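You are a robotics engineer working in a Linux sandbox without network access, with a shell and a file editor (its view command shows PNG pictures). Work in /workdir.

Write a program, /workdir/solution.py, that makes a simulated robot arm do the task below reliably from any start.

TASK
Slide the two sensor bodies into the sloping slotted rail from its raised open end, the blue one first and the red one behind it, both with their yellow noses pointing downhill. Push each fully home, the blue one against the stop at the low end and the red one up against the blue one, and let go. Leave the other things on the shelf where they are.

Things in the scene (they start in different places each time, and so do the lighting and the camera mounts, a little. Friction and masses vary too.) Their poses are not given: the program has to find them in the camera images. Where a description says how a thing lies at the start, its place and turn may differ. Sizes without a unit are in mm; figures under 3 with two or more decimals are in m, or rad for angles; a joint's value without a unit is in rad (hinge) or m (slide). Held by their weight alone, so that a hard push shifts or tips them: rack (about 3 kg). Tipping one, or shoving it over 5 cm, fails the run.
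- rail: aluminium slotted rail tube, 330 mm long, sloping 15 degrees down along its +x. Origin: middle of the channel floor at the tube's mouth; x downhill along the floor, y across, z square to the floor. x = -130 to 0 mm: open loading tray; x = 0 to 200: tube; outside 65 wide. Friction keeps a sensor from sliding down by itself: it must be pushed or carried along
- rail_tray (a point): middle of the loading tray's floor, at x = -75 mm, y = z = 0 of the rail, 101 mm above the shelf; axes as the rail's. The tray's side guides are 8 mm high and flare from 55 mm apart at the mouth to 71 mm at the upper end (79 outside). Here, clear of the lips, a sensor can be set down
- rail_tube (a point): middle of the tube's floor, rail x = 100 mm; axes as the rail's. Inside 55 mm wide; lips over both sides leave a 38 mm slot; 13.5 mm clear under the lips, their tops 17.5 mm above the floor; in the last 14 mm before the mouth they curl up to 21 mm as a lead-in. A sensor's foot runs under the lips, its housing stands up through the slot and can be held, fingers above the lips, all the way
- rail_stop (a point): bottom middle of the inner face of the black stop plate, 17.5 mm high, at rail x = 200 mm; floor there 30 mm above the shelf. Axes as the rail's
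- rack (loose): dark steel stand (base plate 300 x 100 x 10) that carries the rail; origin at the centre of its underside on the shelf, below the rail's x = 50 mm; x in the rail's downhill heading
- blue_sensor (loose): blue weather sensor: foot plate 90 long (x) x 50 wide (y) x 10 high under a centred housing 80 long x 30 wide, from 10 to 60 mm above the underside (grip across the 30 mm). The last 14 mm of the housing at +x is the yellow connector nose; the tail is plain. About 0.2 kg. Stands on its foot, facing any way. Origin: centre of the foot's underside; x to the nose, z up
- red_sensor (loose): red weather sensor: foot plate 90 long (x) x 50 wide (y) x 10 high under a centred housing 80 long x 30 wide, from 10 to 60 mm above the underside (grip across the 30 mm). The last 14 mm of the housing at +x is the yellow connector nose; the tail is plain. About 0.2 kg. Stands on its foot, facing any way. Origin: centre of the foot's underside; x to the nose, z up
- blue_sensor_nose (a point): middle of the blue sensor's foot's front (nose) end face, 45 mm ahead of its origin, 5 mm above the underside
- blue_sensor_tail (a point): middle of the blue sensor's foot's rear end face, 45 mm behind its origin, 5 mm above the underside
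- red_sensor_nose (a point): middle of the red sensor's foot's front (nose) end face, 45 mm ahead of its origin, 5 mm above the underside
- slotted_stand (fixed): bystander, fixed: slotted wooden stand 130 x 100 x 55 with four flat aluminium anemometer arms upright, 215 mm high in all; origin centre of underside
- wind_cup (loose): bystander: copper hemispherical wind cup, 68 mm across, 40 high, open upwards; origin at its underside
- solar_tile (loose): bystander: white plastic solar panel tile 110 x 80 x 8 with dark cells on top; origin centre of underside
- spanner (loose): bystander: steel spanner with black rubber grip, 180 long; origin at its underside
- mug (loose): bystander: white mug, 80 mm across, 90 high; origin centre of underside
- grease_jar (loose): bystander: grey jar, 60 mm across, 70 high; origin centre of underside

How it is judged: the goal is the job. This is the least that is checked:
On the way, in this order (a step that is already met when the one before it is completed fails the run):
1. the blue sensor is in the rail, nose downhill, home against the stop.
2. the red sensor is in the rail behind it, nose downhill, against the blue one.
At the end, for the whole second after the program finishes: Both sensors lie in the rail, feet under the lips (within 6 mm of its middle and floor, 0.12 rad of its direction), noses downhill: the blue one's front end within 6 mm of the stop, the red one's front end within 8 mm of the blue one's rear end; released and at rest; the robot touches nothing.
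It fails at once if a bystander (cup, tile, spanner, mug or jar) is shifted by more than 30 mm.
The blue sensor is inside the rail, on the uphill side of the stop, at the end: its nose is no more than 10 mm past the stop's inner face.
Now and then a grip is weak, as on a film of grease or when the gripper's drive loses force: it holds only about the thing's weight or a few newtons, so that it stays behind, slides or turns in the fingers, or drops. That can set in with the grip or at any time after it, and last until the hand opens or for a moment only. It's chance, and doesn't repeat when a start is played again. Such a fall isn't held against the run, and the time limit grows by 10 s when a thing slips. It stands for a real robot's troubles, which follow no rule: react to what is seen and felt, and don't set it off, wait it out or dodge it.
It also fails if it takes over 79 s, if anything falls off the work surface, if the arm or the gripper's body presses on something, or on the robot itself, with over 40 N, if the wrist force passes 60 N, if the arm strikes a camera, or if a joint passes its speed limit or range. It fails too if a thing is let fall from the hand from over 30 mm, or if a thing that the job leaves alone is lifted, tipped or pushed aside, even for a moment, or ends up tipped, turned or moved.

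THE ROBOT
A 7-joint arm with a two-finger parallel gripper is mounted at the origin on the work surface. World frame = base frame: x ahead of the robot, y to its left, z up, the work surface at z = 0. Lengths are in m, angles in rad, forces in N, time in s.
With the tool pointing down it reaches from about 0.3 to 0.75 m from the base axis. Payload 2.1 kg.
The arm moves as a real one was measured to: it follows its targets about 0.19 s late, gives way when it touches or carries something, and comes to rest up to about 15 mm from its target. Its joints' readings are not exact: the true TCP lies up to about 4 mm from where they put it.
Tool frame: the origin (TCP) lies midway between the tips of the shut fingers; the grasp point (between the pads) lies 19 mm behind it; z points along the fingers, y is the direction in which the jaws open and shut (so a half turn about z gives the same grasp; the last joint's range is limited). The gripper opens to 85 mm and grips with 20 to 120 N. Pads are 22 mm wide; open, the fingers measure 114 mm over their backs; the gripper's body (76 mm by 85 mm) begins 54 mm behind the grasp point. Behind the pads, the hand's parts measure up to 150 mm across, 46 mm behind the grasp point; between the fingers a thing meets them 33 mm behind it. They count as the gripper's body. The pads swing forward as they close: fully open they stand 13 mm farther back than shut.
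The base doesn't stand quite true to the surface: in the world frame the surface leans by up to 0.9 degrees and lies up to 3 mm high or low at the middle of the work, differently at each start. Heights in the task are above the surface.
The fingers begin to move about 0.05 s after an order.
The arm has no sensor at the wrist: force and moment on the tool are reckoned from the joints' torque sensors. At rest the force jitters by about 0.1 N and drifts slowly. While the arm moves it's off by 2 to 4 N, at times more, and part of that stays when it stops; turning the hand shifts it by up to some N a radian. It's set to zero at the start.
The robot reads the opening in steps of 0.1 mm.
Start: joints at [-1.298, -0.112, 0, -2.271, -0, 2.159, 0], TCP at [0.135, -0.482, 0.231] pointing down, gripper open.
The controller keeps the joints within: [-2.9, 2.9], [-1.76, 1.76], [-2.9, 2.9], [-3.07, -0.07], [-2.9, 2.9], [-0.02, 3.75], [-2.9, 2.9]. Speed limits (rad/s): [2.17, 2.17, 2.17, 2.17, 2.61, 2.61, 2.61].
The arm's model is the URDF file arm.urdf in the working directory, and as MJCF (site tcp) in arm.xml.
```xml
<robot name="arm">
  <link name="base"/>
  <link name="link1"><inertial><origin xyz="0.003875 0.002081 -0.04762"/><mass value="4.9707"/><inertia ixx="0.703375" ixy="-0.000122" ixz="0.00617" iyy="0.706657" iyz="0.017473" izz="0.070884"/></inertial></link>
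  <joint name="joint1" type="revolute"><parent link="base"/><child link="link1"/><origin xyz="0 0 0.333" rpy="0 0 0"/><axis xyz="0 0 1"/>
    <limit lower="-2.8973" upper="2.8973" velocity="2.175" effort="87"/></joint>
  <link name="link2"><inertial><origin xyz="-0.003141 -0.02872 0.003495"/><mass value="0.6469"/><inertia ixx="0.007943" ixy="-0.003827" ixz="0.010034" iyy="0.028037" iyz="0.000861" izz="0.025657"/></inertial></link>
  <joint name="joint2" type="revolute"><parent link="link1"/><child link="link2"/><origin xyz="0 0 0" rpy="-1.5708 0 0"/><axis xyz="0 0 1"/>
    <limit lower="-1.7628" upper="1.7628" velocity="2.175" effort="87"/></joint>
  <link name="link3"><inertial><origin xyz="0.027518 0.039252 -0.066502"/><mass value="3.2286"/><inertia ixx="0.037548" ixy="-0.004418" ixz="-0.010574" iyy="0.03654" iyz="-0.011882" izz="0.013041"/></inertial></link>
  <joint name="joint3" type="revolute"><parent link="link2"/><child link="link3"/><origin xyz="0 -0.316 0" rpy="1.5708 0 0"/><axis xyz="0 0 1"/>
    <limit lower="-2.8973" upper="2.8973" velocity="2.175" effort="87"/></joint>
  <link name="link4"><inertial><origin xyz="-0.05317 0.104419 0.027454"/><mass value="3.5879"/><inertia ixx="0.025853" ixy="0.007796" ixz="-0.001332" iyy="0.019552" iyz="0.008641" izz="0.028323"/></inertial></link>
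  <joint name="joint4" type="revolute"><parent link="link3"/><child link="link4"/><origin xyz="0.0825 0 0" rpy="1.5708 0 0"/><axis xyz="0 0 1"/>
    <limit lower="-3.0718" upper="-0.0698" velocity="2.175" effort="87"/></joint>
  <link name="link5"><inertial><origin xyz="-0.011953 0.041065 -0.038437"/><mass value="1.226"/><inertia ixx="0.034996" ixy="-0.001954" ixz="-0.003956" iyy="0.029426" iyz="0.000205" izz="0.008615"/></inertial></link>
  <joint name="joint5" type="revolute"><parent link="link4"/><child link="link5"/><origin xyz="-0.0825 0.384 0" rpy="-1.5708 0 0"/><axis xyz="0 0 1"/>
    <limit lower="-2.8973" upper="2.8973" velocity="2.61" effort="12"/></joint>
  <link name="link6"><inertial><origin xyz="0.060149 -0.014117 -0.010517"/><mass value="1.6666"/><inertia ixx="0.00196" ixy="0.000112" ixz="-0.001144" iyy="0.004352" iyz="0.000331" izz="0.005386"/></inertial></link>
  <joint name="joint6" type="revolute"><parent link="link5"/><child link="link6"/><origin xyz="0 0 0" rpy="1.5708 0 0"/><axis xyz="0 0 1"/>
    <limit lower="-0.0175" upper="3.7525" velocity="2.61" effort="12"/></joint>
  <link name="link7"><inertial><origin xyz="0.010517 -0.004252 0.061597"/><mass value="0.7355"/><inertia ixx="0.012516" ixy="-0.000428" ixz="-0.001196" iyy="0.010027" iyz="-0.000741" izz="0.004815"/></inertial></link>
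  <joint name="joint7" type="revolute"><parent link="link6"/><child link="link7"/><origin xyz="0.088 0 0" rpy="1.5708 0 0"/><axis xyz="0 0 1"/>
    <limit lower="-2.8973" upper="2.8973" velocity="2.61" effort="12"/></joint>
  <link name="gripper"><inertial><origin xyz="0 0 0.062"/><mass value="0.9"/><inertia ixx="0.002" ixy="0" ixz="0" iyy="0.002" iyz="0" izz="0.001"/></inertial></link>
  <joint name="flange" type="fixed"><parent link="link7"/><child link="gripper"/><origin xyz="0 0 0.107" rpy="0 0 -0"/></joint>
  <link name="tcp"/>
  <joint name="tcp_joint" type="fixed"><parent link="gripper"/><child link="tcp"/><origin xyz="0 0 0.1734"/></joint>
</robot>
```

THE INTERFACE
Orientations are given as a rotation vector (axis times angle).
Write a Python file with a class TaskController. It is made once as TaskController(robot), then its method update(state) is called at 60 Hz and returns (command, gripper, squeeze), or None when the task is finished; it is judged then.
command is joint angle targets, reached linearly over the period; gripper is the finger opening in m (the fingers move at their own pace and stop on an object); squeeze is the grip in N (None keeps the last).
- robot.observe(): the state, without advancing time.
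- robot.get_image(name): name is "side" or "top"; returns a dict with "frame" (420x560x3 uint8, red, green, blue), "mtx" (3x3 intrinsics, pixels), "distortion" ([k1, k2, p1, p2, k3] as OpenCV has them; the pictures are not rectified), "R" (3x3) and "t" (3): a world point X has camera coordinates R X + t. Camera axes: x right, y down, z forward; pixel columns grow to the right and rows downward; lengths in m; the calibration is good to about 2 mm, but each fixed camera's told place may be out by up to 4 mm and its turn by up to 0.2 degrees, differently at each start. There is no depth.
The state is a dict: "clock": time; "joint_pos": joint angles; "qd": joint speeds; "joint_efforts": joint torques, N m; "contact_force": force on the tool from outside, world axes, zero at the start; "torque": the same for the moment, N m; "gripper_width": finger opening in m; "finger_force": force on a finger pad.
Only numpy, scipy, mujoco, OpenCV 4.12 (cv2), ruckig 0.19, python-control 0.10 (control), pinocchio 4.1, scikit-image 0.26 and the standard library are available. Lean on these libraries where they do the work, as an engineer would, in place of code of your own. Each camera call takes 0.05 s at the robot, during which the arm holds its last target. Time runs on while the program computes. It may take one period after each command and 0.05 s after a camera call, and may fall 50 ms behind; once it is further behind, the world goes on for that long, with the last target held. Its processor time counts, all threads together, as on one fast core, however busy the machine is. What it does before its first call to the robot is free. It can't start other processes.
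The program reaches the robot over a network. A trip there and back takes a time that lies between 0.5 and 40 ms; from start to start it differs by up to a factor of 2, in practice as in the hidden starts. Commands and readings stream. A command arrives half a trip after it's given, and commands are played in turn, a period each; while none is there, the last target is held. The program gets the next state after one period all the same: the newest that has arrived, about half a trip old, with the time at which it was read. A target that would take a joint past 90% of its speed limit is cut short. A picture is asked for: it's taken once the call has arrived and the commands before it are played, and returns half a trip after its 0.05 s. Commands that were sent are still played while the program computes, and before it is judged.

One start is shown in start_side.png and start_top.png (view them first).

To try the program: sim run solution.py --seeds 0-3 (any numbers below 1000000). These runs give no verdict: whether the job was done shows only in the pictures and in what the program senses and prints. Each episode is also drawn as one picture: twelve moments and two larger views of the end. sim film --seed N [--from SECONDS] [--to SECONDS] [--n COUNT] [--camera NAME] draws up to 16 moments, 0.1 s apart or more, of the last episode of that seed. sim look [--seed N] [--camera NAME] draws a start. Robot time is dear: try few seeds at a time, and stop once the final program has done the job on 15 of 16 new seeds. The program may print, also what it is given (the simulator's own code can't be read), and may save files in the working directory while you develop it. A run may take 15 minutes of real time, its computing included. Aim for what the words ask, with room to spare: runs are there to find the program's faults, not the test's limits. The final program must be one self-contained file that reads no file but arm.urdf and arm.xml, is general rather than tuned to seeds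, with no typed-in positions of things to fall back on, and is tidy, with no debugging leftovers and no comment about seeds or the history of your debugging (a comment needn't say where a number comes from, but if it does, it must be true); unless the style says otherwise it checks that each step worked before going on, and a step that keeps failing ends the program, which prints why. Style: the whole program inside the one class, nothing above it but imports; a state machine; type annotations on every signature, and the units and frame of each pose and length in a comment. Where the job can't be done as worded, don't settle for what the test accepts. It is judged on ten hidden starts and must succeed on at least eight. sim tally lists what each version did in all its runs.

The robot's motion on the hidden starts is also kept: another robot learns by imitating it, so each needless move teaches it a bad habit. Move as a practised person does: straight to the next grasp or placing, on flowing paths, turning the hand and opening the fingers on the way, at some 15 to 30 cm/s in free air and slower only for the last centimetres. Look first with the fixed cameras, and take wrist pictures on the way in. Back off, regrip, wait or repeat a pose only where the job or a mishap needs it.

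View /workdir/start_side.png

View /workdir/start_top.png

```bash
cd /workdir; ls -la; cat arm.xml; sim --help; nproc; python3 -V
```

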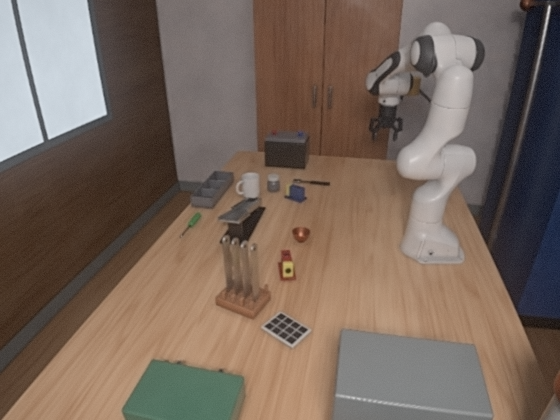

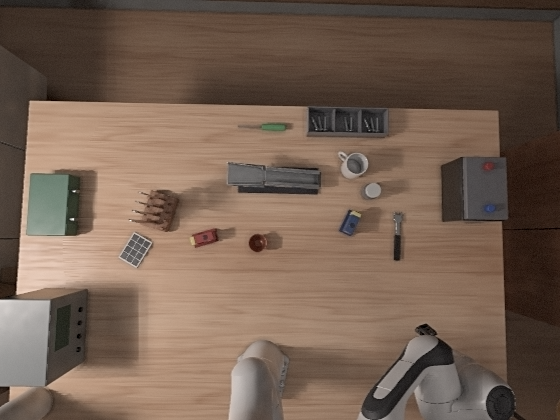

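```text
total 616
drwxr-xr-x  3 agent agent   4096 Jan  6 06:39 .
drwxr-xr-x 23 root  root    4096 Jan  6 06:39 ..
-rw-r--r--  1 agent agent   3563 Jan  1  1970 arm.urdf
-rw-r--r--  1 agent agent   2532 Jan  1  1970 arm.xml
drwxr-xr-x  2 agent agent   4096 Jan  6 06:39 pics
-rw-r--r--  1 agent agent 311569 Jan  1  1970 start_side.png
-rw-r--r--  1 agent agent 294717 Jan  1  1970 start_top.png
<mujoco model="arm">
  <compiler angle="radian" eulerseq="XYZ"/>
  <worldbody>
    <body name="link1" pos="0 0 0.333" euler="0 0 0">
      <joint name="joint1" axis="0 0 1" range="-2.8973 2.8973" armature="0.175"/>
      <inertial pos="0.003875 0.002081 -0.04762" mass="4.9707" fullinertia="0.703375 0.706657 0.070884 -0.000122 0.00617 0.017473"/>
      <body name="link2" pos="0 0 0" euler="-1.5708 0 0">
        <joint name="joint2" axis="0 0 1" range="-1.7628 1.7628" armature="0.14"/>
        <inertial pos="-0.003141 -0.02872 0.003495" mass="0.6469" fullinertia="0.007943 0.028037 0.025657 -0.003827 0.010034 0.000861"/>
        <body name="link3" pos="0 -0.316 0" euler="1.5708 0 0">
          <joint name="joint3" axis="0 0 1" range="-2.8973 2.8973" armature="0.111"/>
          <inertial pos="0.027518 0.039252 -0.066502" mass="3.2286" fullinertia="0.037548 0.03654 0.013041 -0.004418 -0.010574 -0.011882"/>
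          <body name="link4" pos="0.0825 0 0" euler="1.5708 0 0">
            <joint name="joint4" axis="0 0 1" range="-3.0718 -0.0698" armature="0.136"/>
            <inertial pos="-0.05317 0.104419 0.027454" mass="3.5879" fullinertia="0.025853 0.019552 0.028323 0.007796 -0.001332 0.008641"/>
            <body name="link5" pos="-0.0825 0.384 0" euler="-1.5708 0 0">
              <joint name="joint5" axis="0 0 1" range="-2.8973 2.8973" armature="0.0451"/>
              <inertial pos="-0.011953 0.041065 -0.038437" mass="1.226" fullinertia="0.034996 0.029426 0.008615 -0.001954 -0.003956 0.000205"/>
              <body name="link6" pos="0 0 0" euler="1.5708 0 0">
                <joint name="joint6" axis="0 0 1" range="-0.0175 3.7525" armature="0.0313"/>
                <inertial pos="0.060149 -0.014117 -0.010517" mass="1.6666" fullinertia="0.00196 0.004352 0.005386 0.000112 -0.001144 0.000331"/>
                <body name="link7" pos="0.088 0 0" euler="1.5708 0 0">
                  <joint name="joint7" axis="0 0 1" range="-2.8973 2.8973" armature="0.0281"/>
                  <inertial pos="0.010517 -0.004252 0.061597" mass="0.7355" fullinertia="0.012516 0.010027 0.004815 -0.000428 -0.001196 -0.000741"/>
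                  <body name="gripper" pos="0 0 0.107" euler="0 0 -0">
                    <inertial pos="0 0 0.062" mass="0.9" diaginertia="0.002 0.002 0.001"/>
                    <site name="tcp" pos="0 0 0.1734"/>
                  </body>
                </body>
              </body>
            </body>
          </body>
        </body>
      </body>
    </body>
  </worldbody>
</mujoco>usage: sim [-h] {run,look,film,tally} ...

positional arguments:
  {run,look,film,tally}

options:
  -h, --help            show this help message and exit
4
Python 3.13.15
```

```bash
cd /workdir; sim run --help; sim look --help; sim film --help; sim tally; ls pics; python3 -c "
import cv2
for n in ['side','top']:
    im=cv2.imread(f'start_{n}.png'); 
    c=im[130:300,110:420] if n=='top' else im[150:360,170:360]
    cv2.imwrite(f'/tmp/{n}.png',cv2.resize(c,None,fx=5,fy=5,interpolation=cv2.INTER_CUBIC))
"; pip list 2>/dev/null
```

View /tmp/top.png

View /tmp/side.png

```text
usage: sim run [-h] [--seeds SEEDS] [--film] program

positional arguments:
  program

options:
  -h, --help     show this help message and exit
  --seeds SEEDS
  --film
usage: sim look [-h] [--seed SEED] [--camera CAMERA]

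options:
  -h, --help       show this help message and exit
  --seed SEED
  --camera CAMERA
usage: sim film [-h] [--seed SEED] [--from START] [--to STOP] [--n N]
                [--camera CAMERA]

options:
  -h, --help       show this help message and exit
  --seed SEED
  --from START
  --to STOP
  --n N
  --camera CAMERA
no runs yet
```

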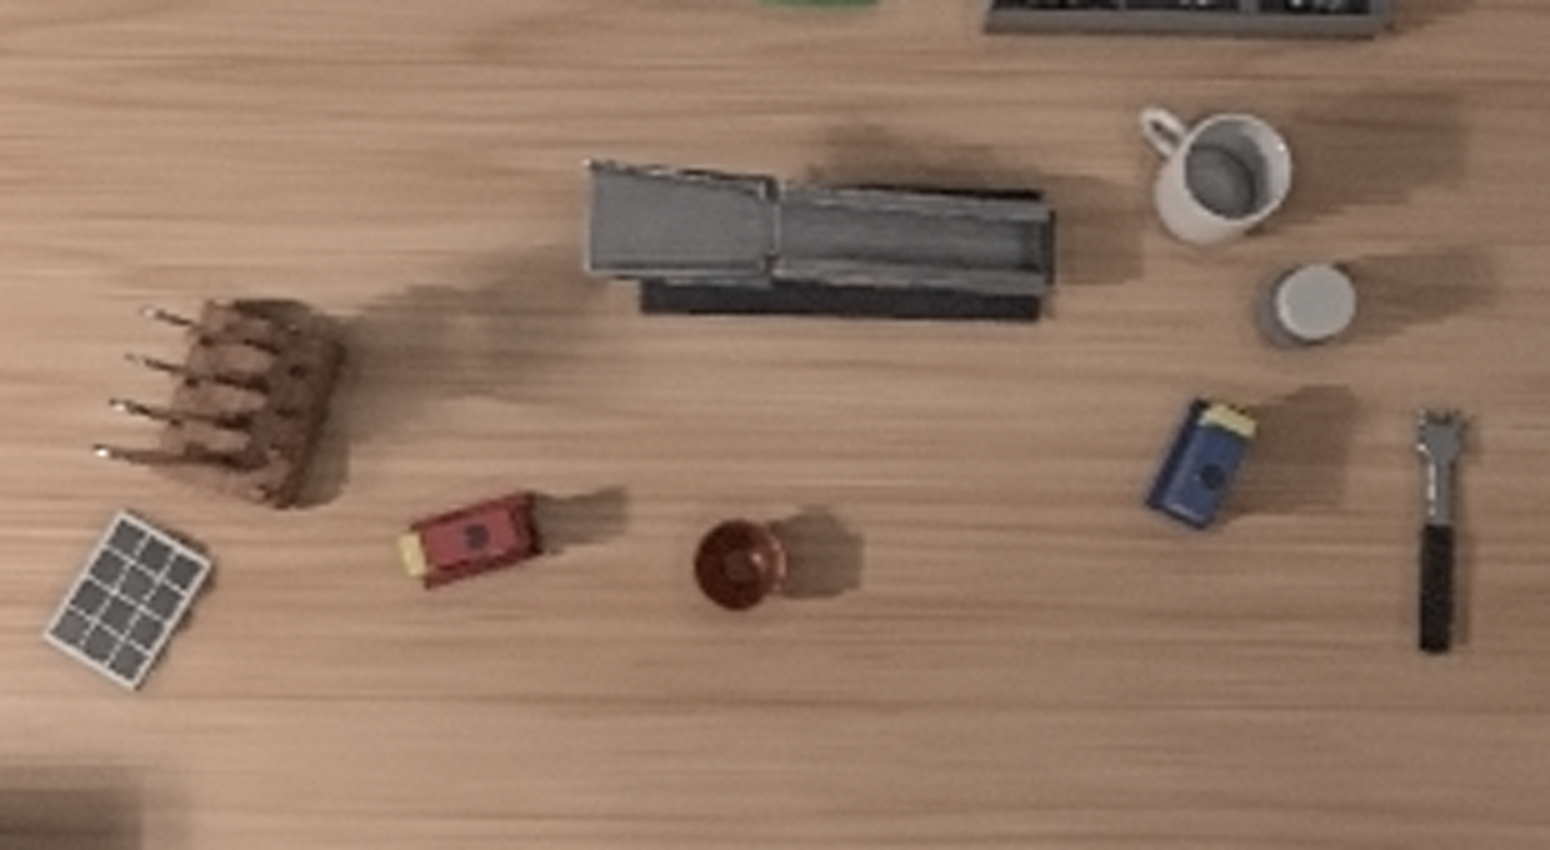

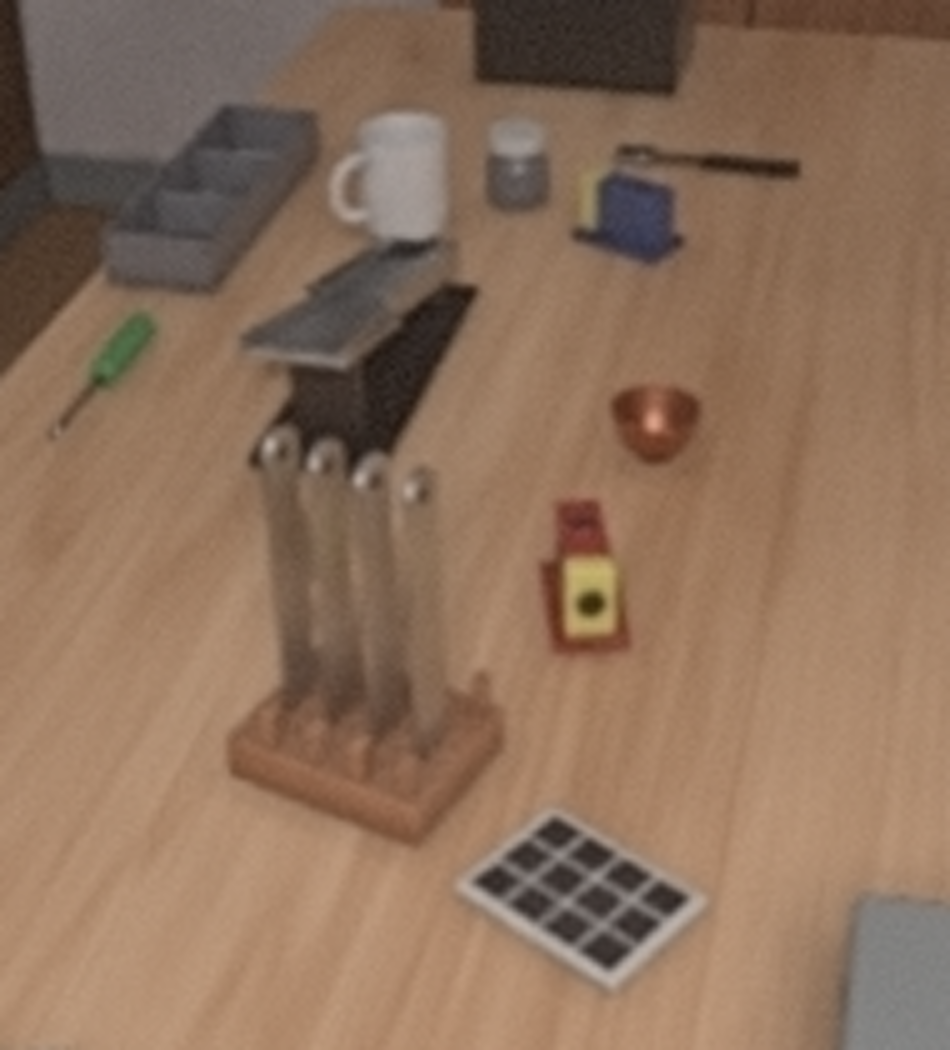

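```bash
cd /workdir; time sim look --seed 1; sim look --seed 1 --camera top; sim look --seed 1 --camera foo; ls -la pics
```

```text
picture: /workdir/pics/look_1.png
picture: /workdir/pics/look_2.png
total 604
drwxr-xr-x 2 agent agent   4096 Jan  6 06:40 .
drwxr-xr-x 3 agent agent   4096 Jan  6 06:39 ..
-rw-r--r-- 1 agent agent 313509 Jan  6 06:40 look_1.png
-rw-r--r-- 1 agent agent 294687 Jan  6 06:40 look_2.png

real	0m3.215s
user	0m0.042s
sys	0m0.004s
refused: cameras: side, top
```

```bash
cd /workdir; for s in 2 3 4 5 6 7 8 9 10 11 12; do sim look --seed $s --camera top;  done; python3 -c "
import cv2,numpy as np
ims=[cv2.imread(f'pics/look_{i}.png') for i in range(2,14)]
print(ims[0].shape)
cv2.imwrite('/tmp/m.png',np.vstack([np.hstack(ims[i*3:i*3+3]) for i in range(4)]))"
```

View /tmp/m.png

```text
picture: /workdir/pics/look_4.png
picture: /workdir/pics/look_5.png
picture: /workdir/pics/look_6.png
picture: /workdir/pics/look_7.png
picture: /workdir/pics/look_8.png
picture: /workdir/pics/look_9.png
picture: /workdir/pics/look_10.png
picture: /workdir/pics/look_11.png
picture: /workdir/pics/look_12.png
picture: /workdir/pics/look_13.png
picture: /workdir/pics/look_14.png
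(420, 560, 3)
[ WARN:0@0.040] global loadsave.cpp:275 findDecoder imread_('pics/look_3.png'): can't open/read file: check file path/integrity
Traceback (most recent call last):
  File "<string>", line 5, in <module>
    cv2.imwrite('/tmp/m.png',np.vstack([np.hstack(ims[i*3:i*3+3]) for i in range(4)]))
                                        ~~~~~~~~~^^^^^^^^^^^^^^^^
ValueError: all the input arrays must have same number of dimensions, but the array at index 0 has 3 dimension(s) and the array at index 1 has 1 dimension(s)
```

```text
The path /tmp/m.png does not exist. Please provide a valid path.
```

```bash
cd /workdir; python3 -c "
import cv2,numpy as np
ims=[cv2.imread(f'pics/look_{i}.png') for i in [2]+list(range(4,15))]
cv2.imwrite('/tmp/m.png',np.vstack([np.hstack(ims[i*3:i*3+3]) for i in range(4)]))"
```

View /tmp/m.png

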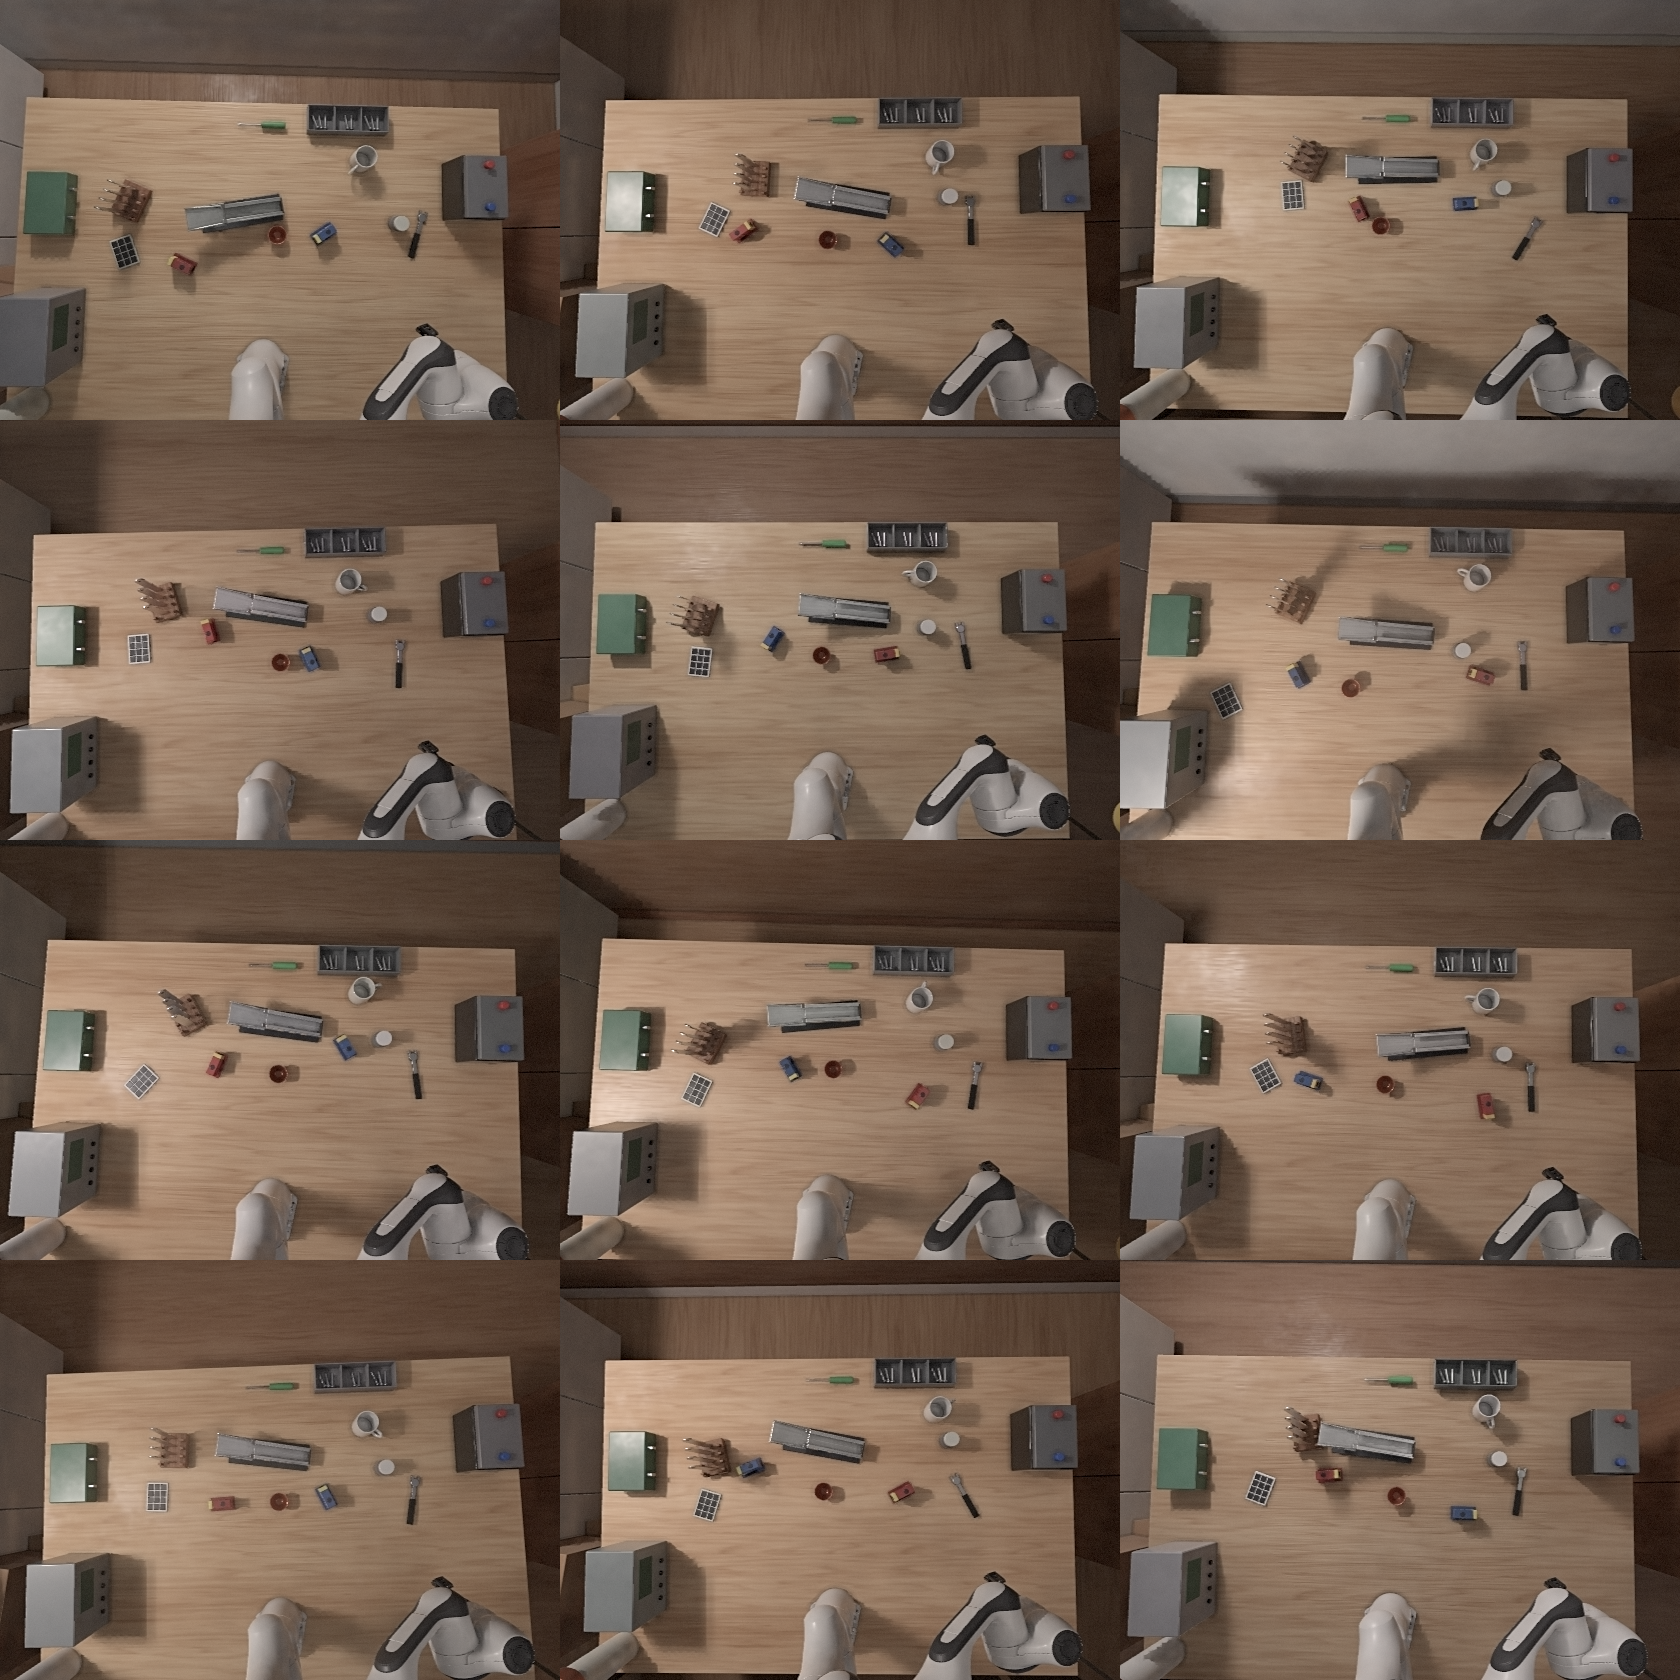

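```bash
cd /workdir; mkdir -p data dev; cat > dev/snap.py <<'E'
import numpy as np, pickle, time, os
class TaskController:
    def __init__(self, robot):
        self.r=robot
    def update(self, s):
        d={n:self.r.get_image(n) for n in ('top','side')}
        d['top2']=self.r.get_image('top')
        d['s']=s; d['s2']=self.r.observe()
        k=len([f for f in os.listdir('data') if f.startswith('snap')])
        import hashlib
        h=hashlib.md5(d['top']['t'].tobytes()).hexdigest()[:6] if hasattr(d['top']['t'],'tobytes') else str(time.time())
        pickle.dump(d,open(f'data/snap_{h}.pkl','wb'))
        print(h, s['clock'], d['s2']['clock'])
        return None
E
time sim run dev/snap.py --seeds 0-3; ls data pics
```

```text
seed 0: ran (1.52 s)
  peaks (forces smoothed over 0.04 s; joint_speed as a share of its limit): {'wrist_N': 0.05, 'joint_speed': 0.0}
  printed:
    cc1451 0.0 0.2083
seed 1: ran (1.5 s)
  peaks (forces smoothed over 0.04 s; joint_speed as a share of its limit): {'wrist_N': 0.08, 'joint_speed': 0.0}
  printed:
    4660eb 0.0 0.1917
seed 2: ran (1.5 s)
  peaks (forces smoothed over 0.04 s; joint_speed as a share of its limit): {'wrist_N': 0.07, 'joint_speed': 0.0}
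  printed:
    69b2a8 0.0 0.1917
seed 3: ran (1.52 s)
  peaks (forces smoothed over 0.04 s; joint_speed as a share of its limit): {'wrist_N': 0.12, 'joint_speed': 0.0}
  printed:
    ee5061 0.0 0.2083
4 run
data:
snap_4660eb.pkl
snap_69b2a8.pkl
snap_cc1451.pkl
snap_ee5061.pkl

pics:
look_1.png
look_10.png
look_11.png
look_12.png
look_13.png
look_14.png
look_2.png
look_4.png
look_5.png
look_6.png
look_7.png
look_8.png
look_9.png

real	0m5.675s
user	0m0.047s
sys	0m0.000s
```

```bash
cd /workdir; sim run dev/snap.py --seeds 4-23 | grep -E '^    [0-9a-f]{6} ' | awk '{print $1}' > /tmp/h; python3 - <<'E'
import os,pickle,numpy as np,cv2
np.set_printoptions(precision=4,suppress=True)
hs=['cc1451','4660eb','69b2a8','ee5061']+open('/tmp/h').read().split()
for i,h in enumerate(hs): os.rename(f'data/snap_{h}.pkl',f'data/s{i}.pkl')
for i in range(4):
    d=pickle.load(open(f'data/s{i}.pkl','rb'))
    for n in('top','side'):
        c=d[n]; print(n,-np.array(c['R']).T@c['t'],np.array(c['R'])[2],np.array(c['mtx'])[[0,1,0,1],[0,1,2,2]],c['distortion'])
print(d['s'],d['top'].keys())
print(np.std(d['top']['frame'].astype(float)-d['top2']['frame']))
ims=[pickle.load(open(f'data/s{i}.pkl','rb'))['side']['frame'][130:370,150:380,::-1] for i in range(24)]
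cv2.imwrite('/tmp/m.png',cv2.resize(np.vstack([np.hstack(ims[i*6:i*6+6]) for i in range(4)]),None,fx=1.4,fy=1.4))
ims=[pickle.load(open(f'data/s{i}.pkl','rb'))['top']['frame'][120:300,100:430,::-1] for i in range(24)]
cv2.imwrite('/tmp/m2.png',cv2.resize(np.vstack([np.hstack(ims[i*4:i*4+4]) for i in range(6)]),None,fx=1.4,fy=1.4))
E
```

View /tmp/m.png

View /tmp/m2.png

```text
top [ 0.4518 -0.0634  1.241 ] [ 0.0624  0.01   -0.998 ] [329.1426 329.1426 283.2431 211.5369] [-0.0003  0.      0.      0.      0.    ]
side [0.2221 1.2195 0.7699] [ 0.2067 -0.8623 -0.4624] [386.6358 386.6358 277.8038 209.3142] [-0.1012  0.      0.      0.      0.    ]
top [ 0.4685 -0.0321  1.2225] [ 0.0526 -0.0261 -0.9983] [329.1426 329.1426 283.2431 211.5369] [-0.0003  0.      0.      0.      0.    ]
side [0.2477 1.2242 0.7545] [ 0.1813 -0.8739 -0.451 ] [386.6358 386.6358 277.8038 209.3142] [-0.1012  0.      0.      0.      0.    ]
top [ 0.4461 -0.0735  1.2199] [ 0.0594  0.0407 -0.9974] [329.1426 329.1426 283.2431 211.5369] [-0.0003  0.      0.      0.      0.    ]
side [0.2207 1.2252 0.7718] [ 0.2058 -0.8662 -0.4554] [386.6358 386.6358 277.8038 209.3142] [-0.1012  0.      0.      0.      0.    ]
top [ 0.4598 -0.0699  1.2509] [ 0.0372  0.0115 -0.9992] [329.1426 329.1426 283.2431 211.5369] [-0.0003  0.      0.      0.      0.    ]
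side [0.2282 1.2313 0.7473] [ 0.197  -0.8653 -0.461 ] [386.6358 386.6358 277.8038 209.3142] [-0.1012  0.      0.      0.      0.    ]
{'clock': 0.0, 'joint_pos': array([-1.298 , -0.1124,  0.0015, -2.27  ,  0.    ,  2.1594,  0.    ]), 'qd': array([ 0.0001,  0.0011, -0.    , -0.0003,  0.    , -0.0011, -0.    ]), 'joint_efforts': array([ -0.5703, -25.8818,  -0.8048,  22.2479,   0.5841,   2.404 ,
         0.021 ]), 'contact_force': array([0., 0., 0.]), 'torque': array([-0.0043, -0.006 , -0.0092]), 'finger_force': 0.0, 'gripper_width': 0.085376} dict_keys(['frame', 'mtx', 'distortion', 'R', 't'])
2.693043771888528
```

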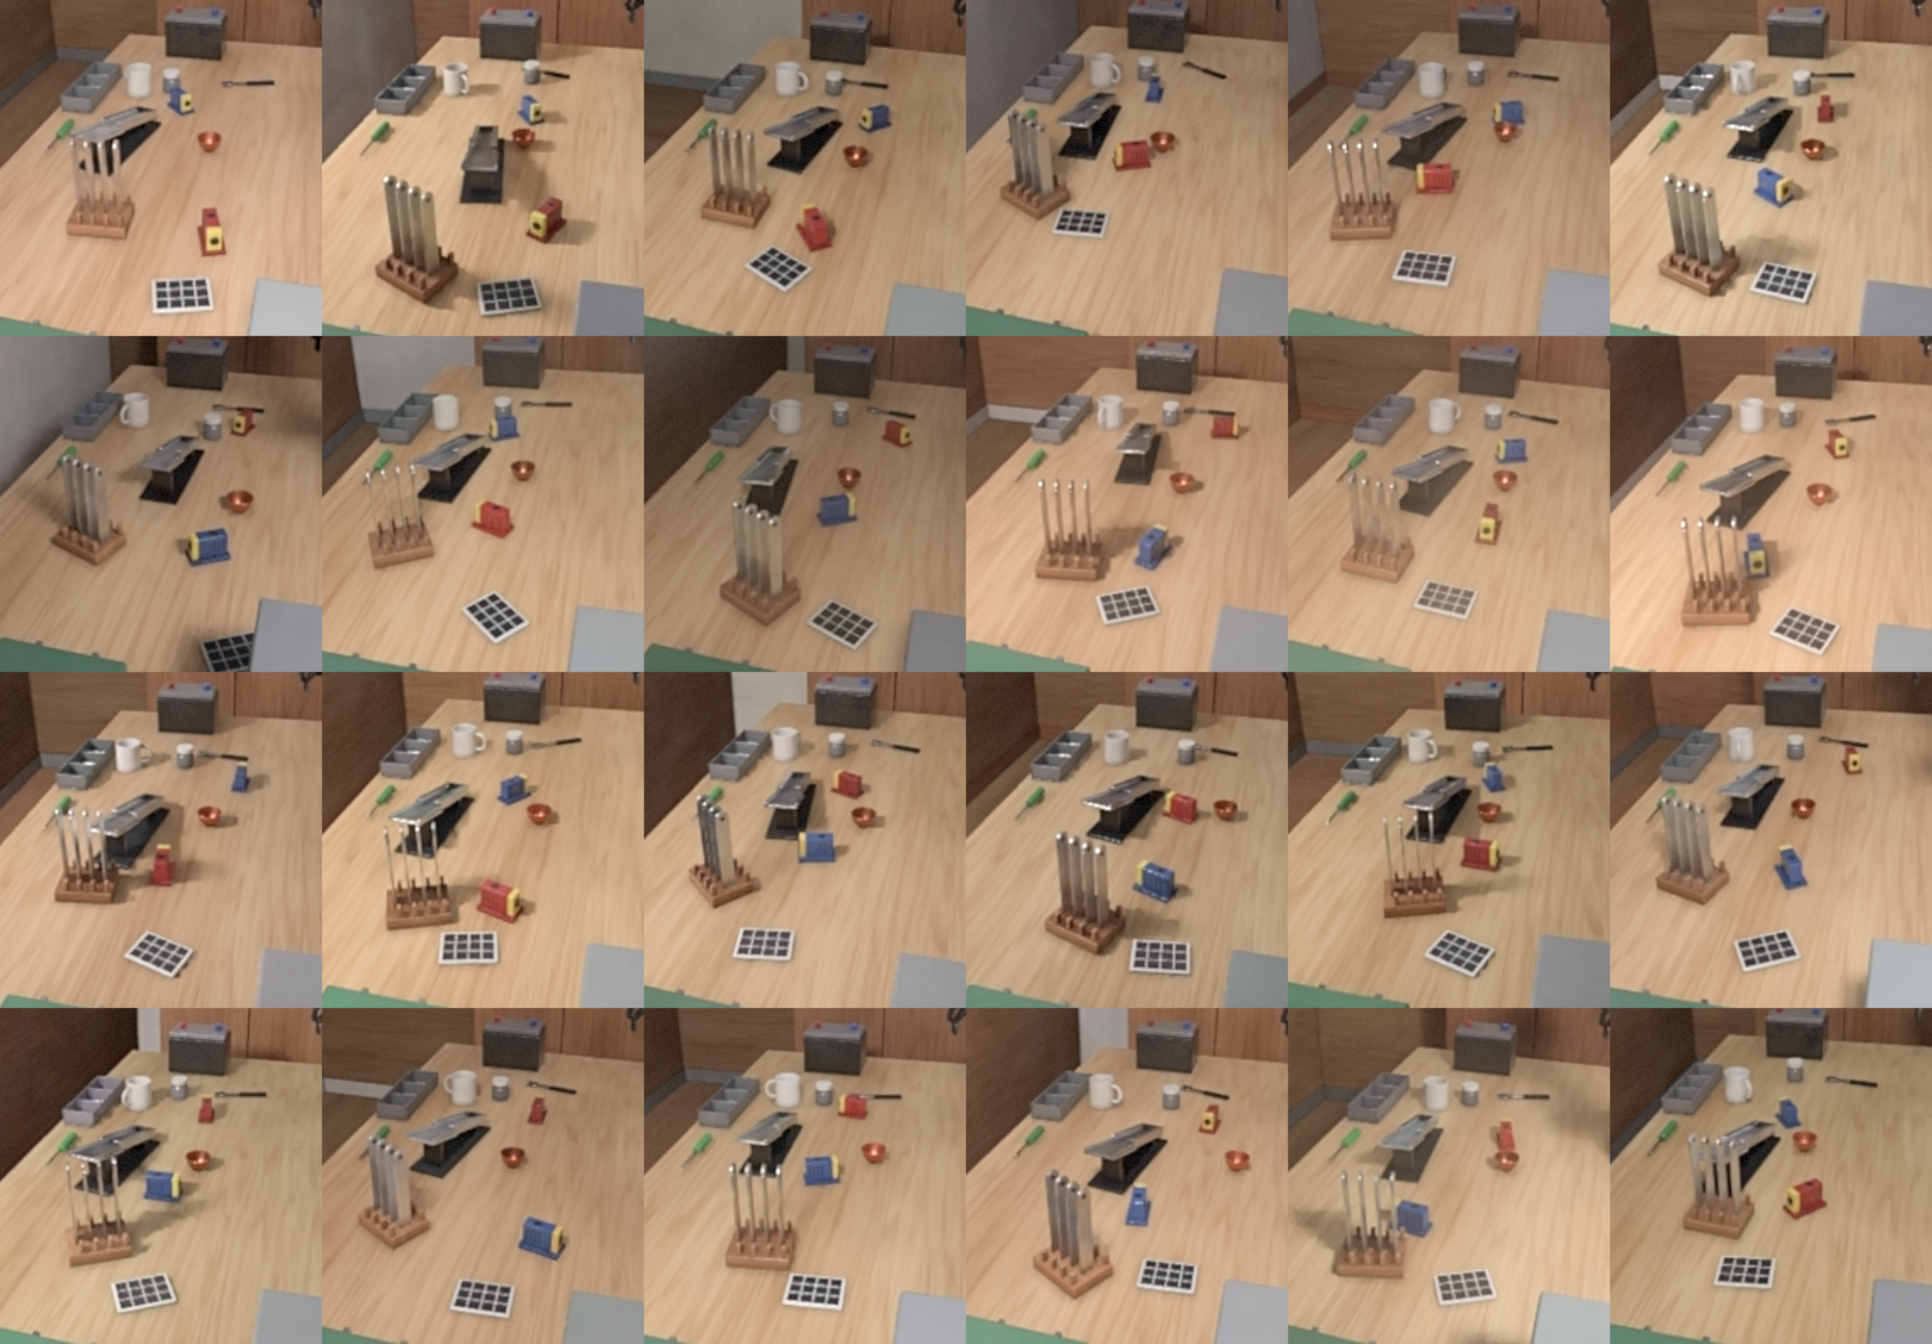

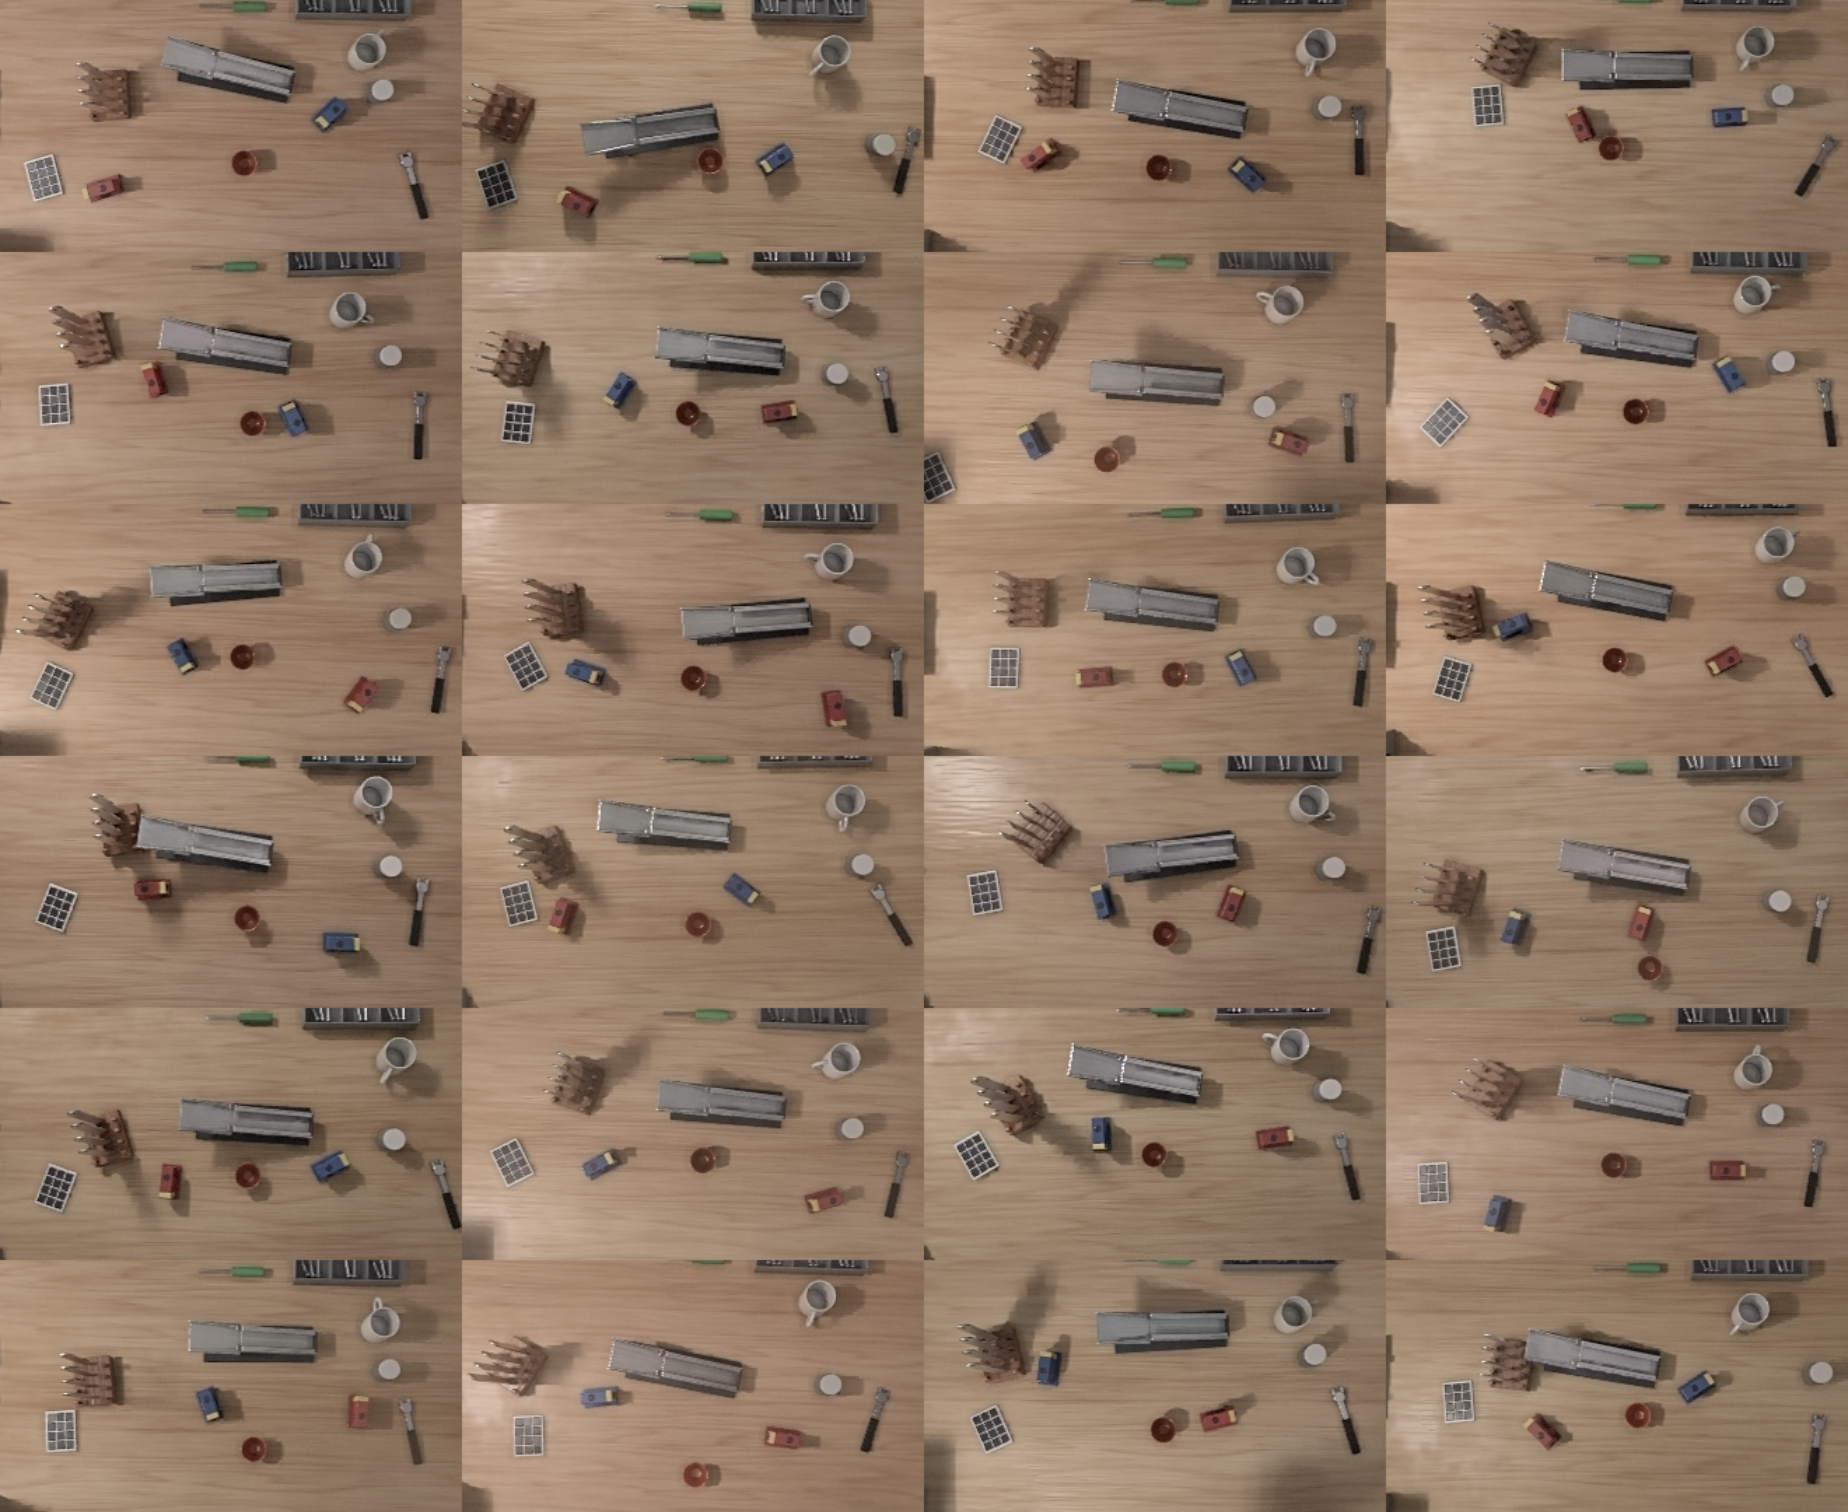

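```bash
cd /workdir; python3 - <<'E'
import pickle,numpy as np,cv2
def ld(i): return pickle.load(open(f'data/s{i}.pkl','rb'))
rows=[]
for i in (12,22,11):
    d=ld(i)
    a=d['top']['frame'][140:250,120:320,::-1]; b=d['side']['frame'][190:330,180:320,::-1]
    rows.append(np.hstack([cv2.resize(a,(1090,600),interpolation=cv2.INTER_CUBIC),cv2.resize(b,(600,600),interpolation=cv2.INTER_CUBIC)]))
cv2.imwrite('/tmp/m.png',np.vstack(rows))
E
```

View /tmp/m.png

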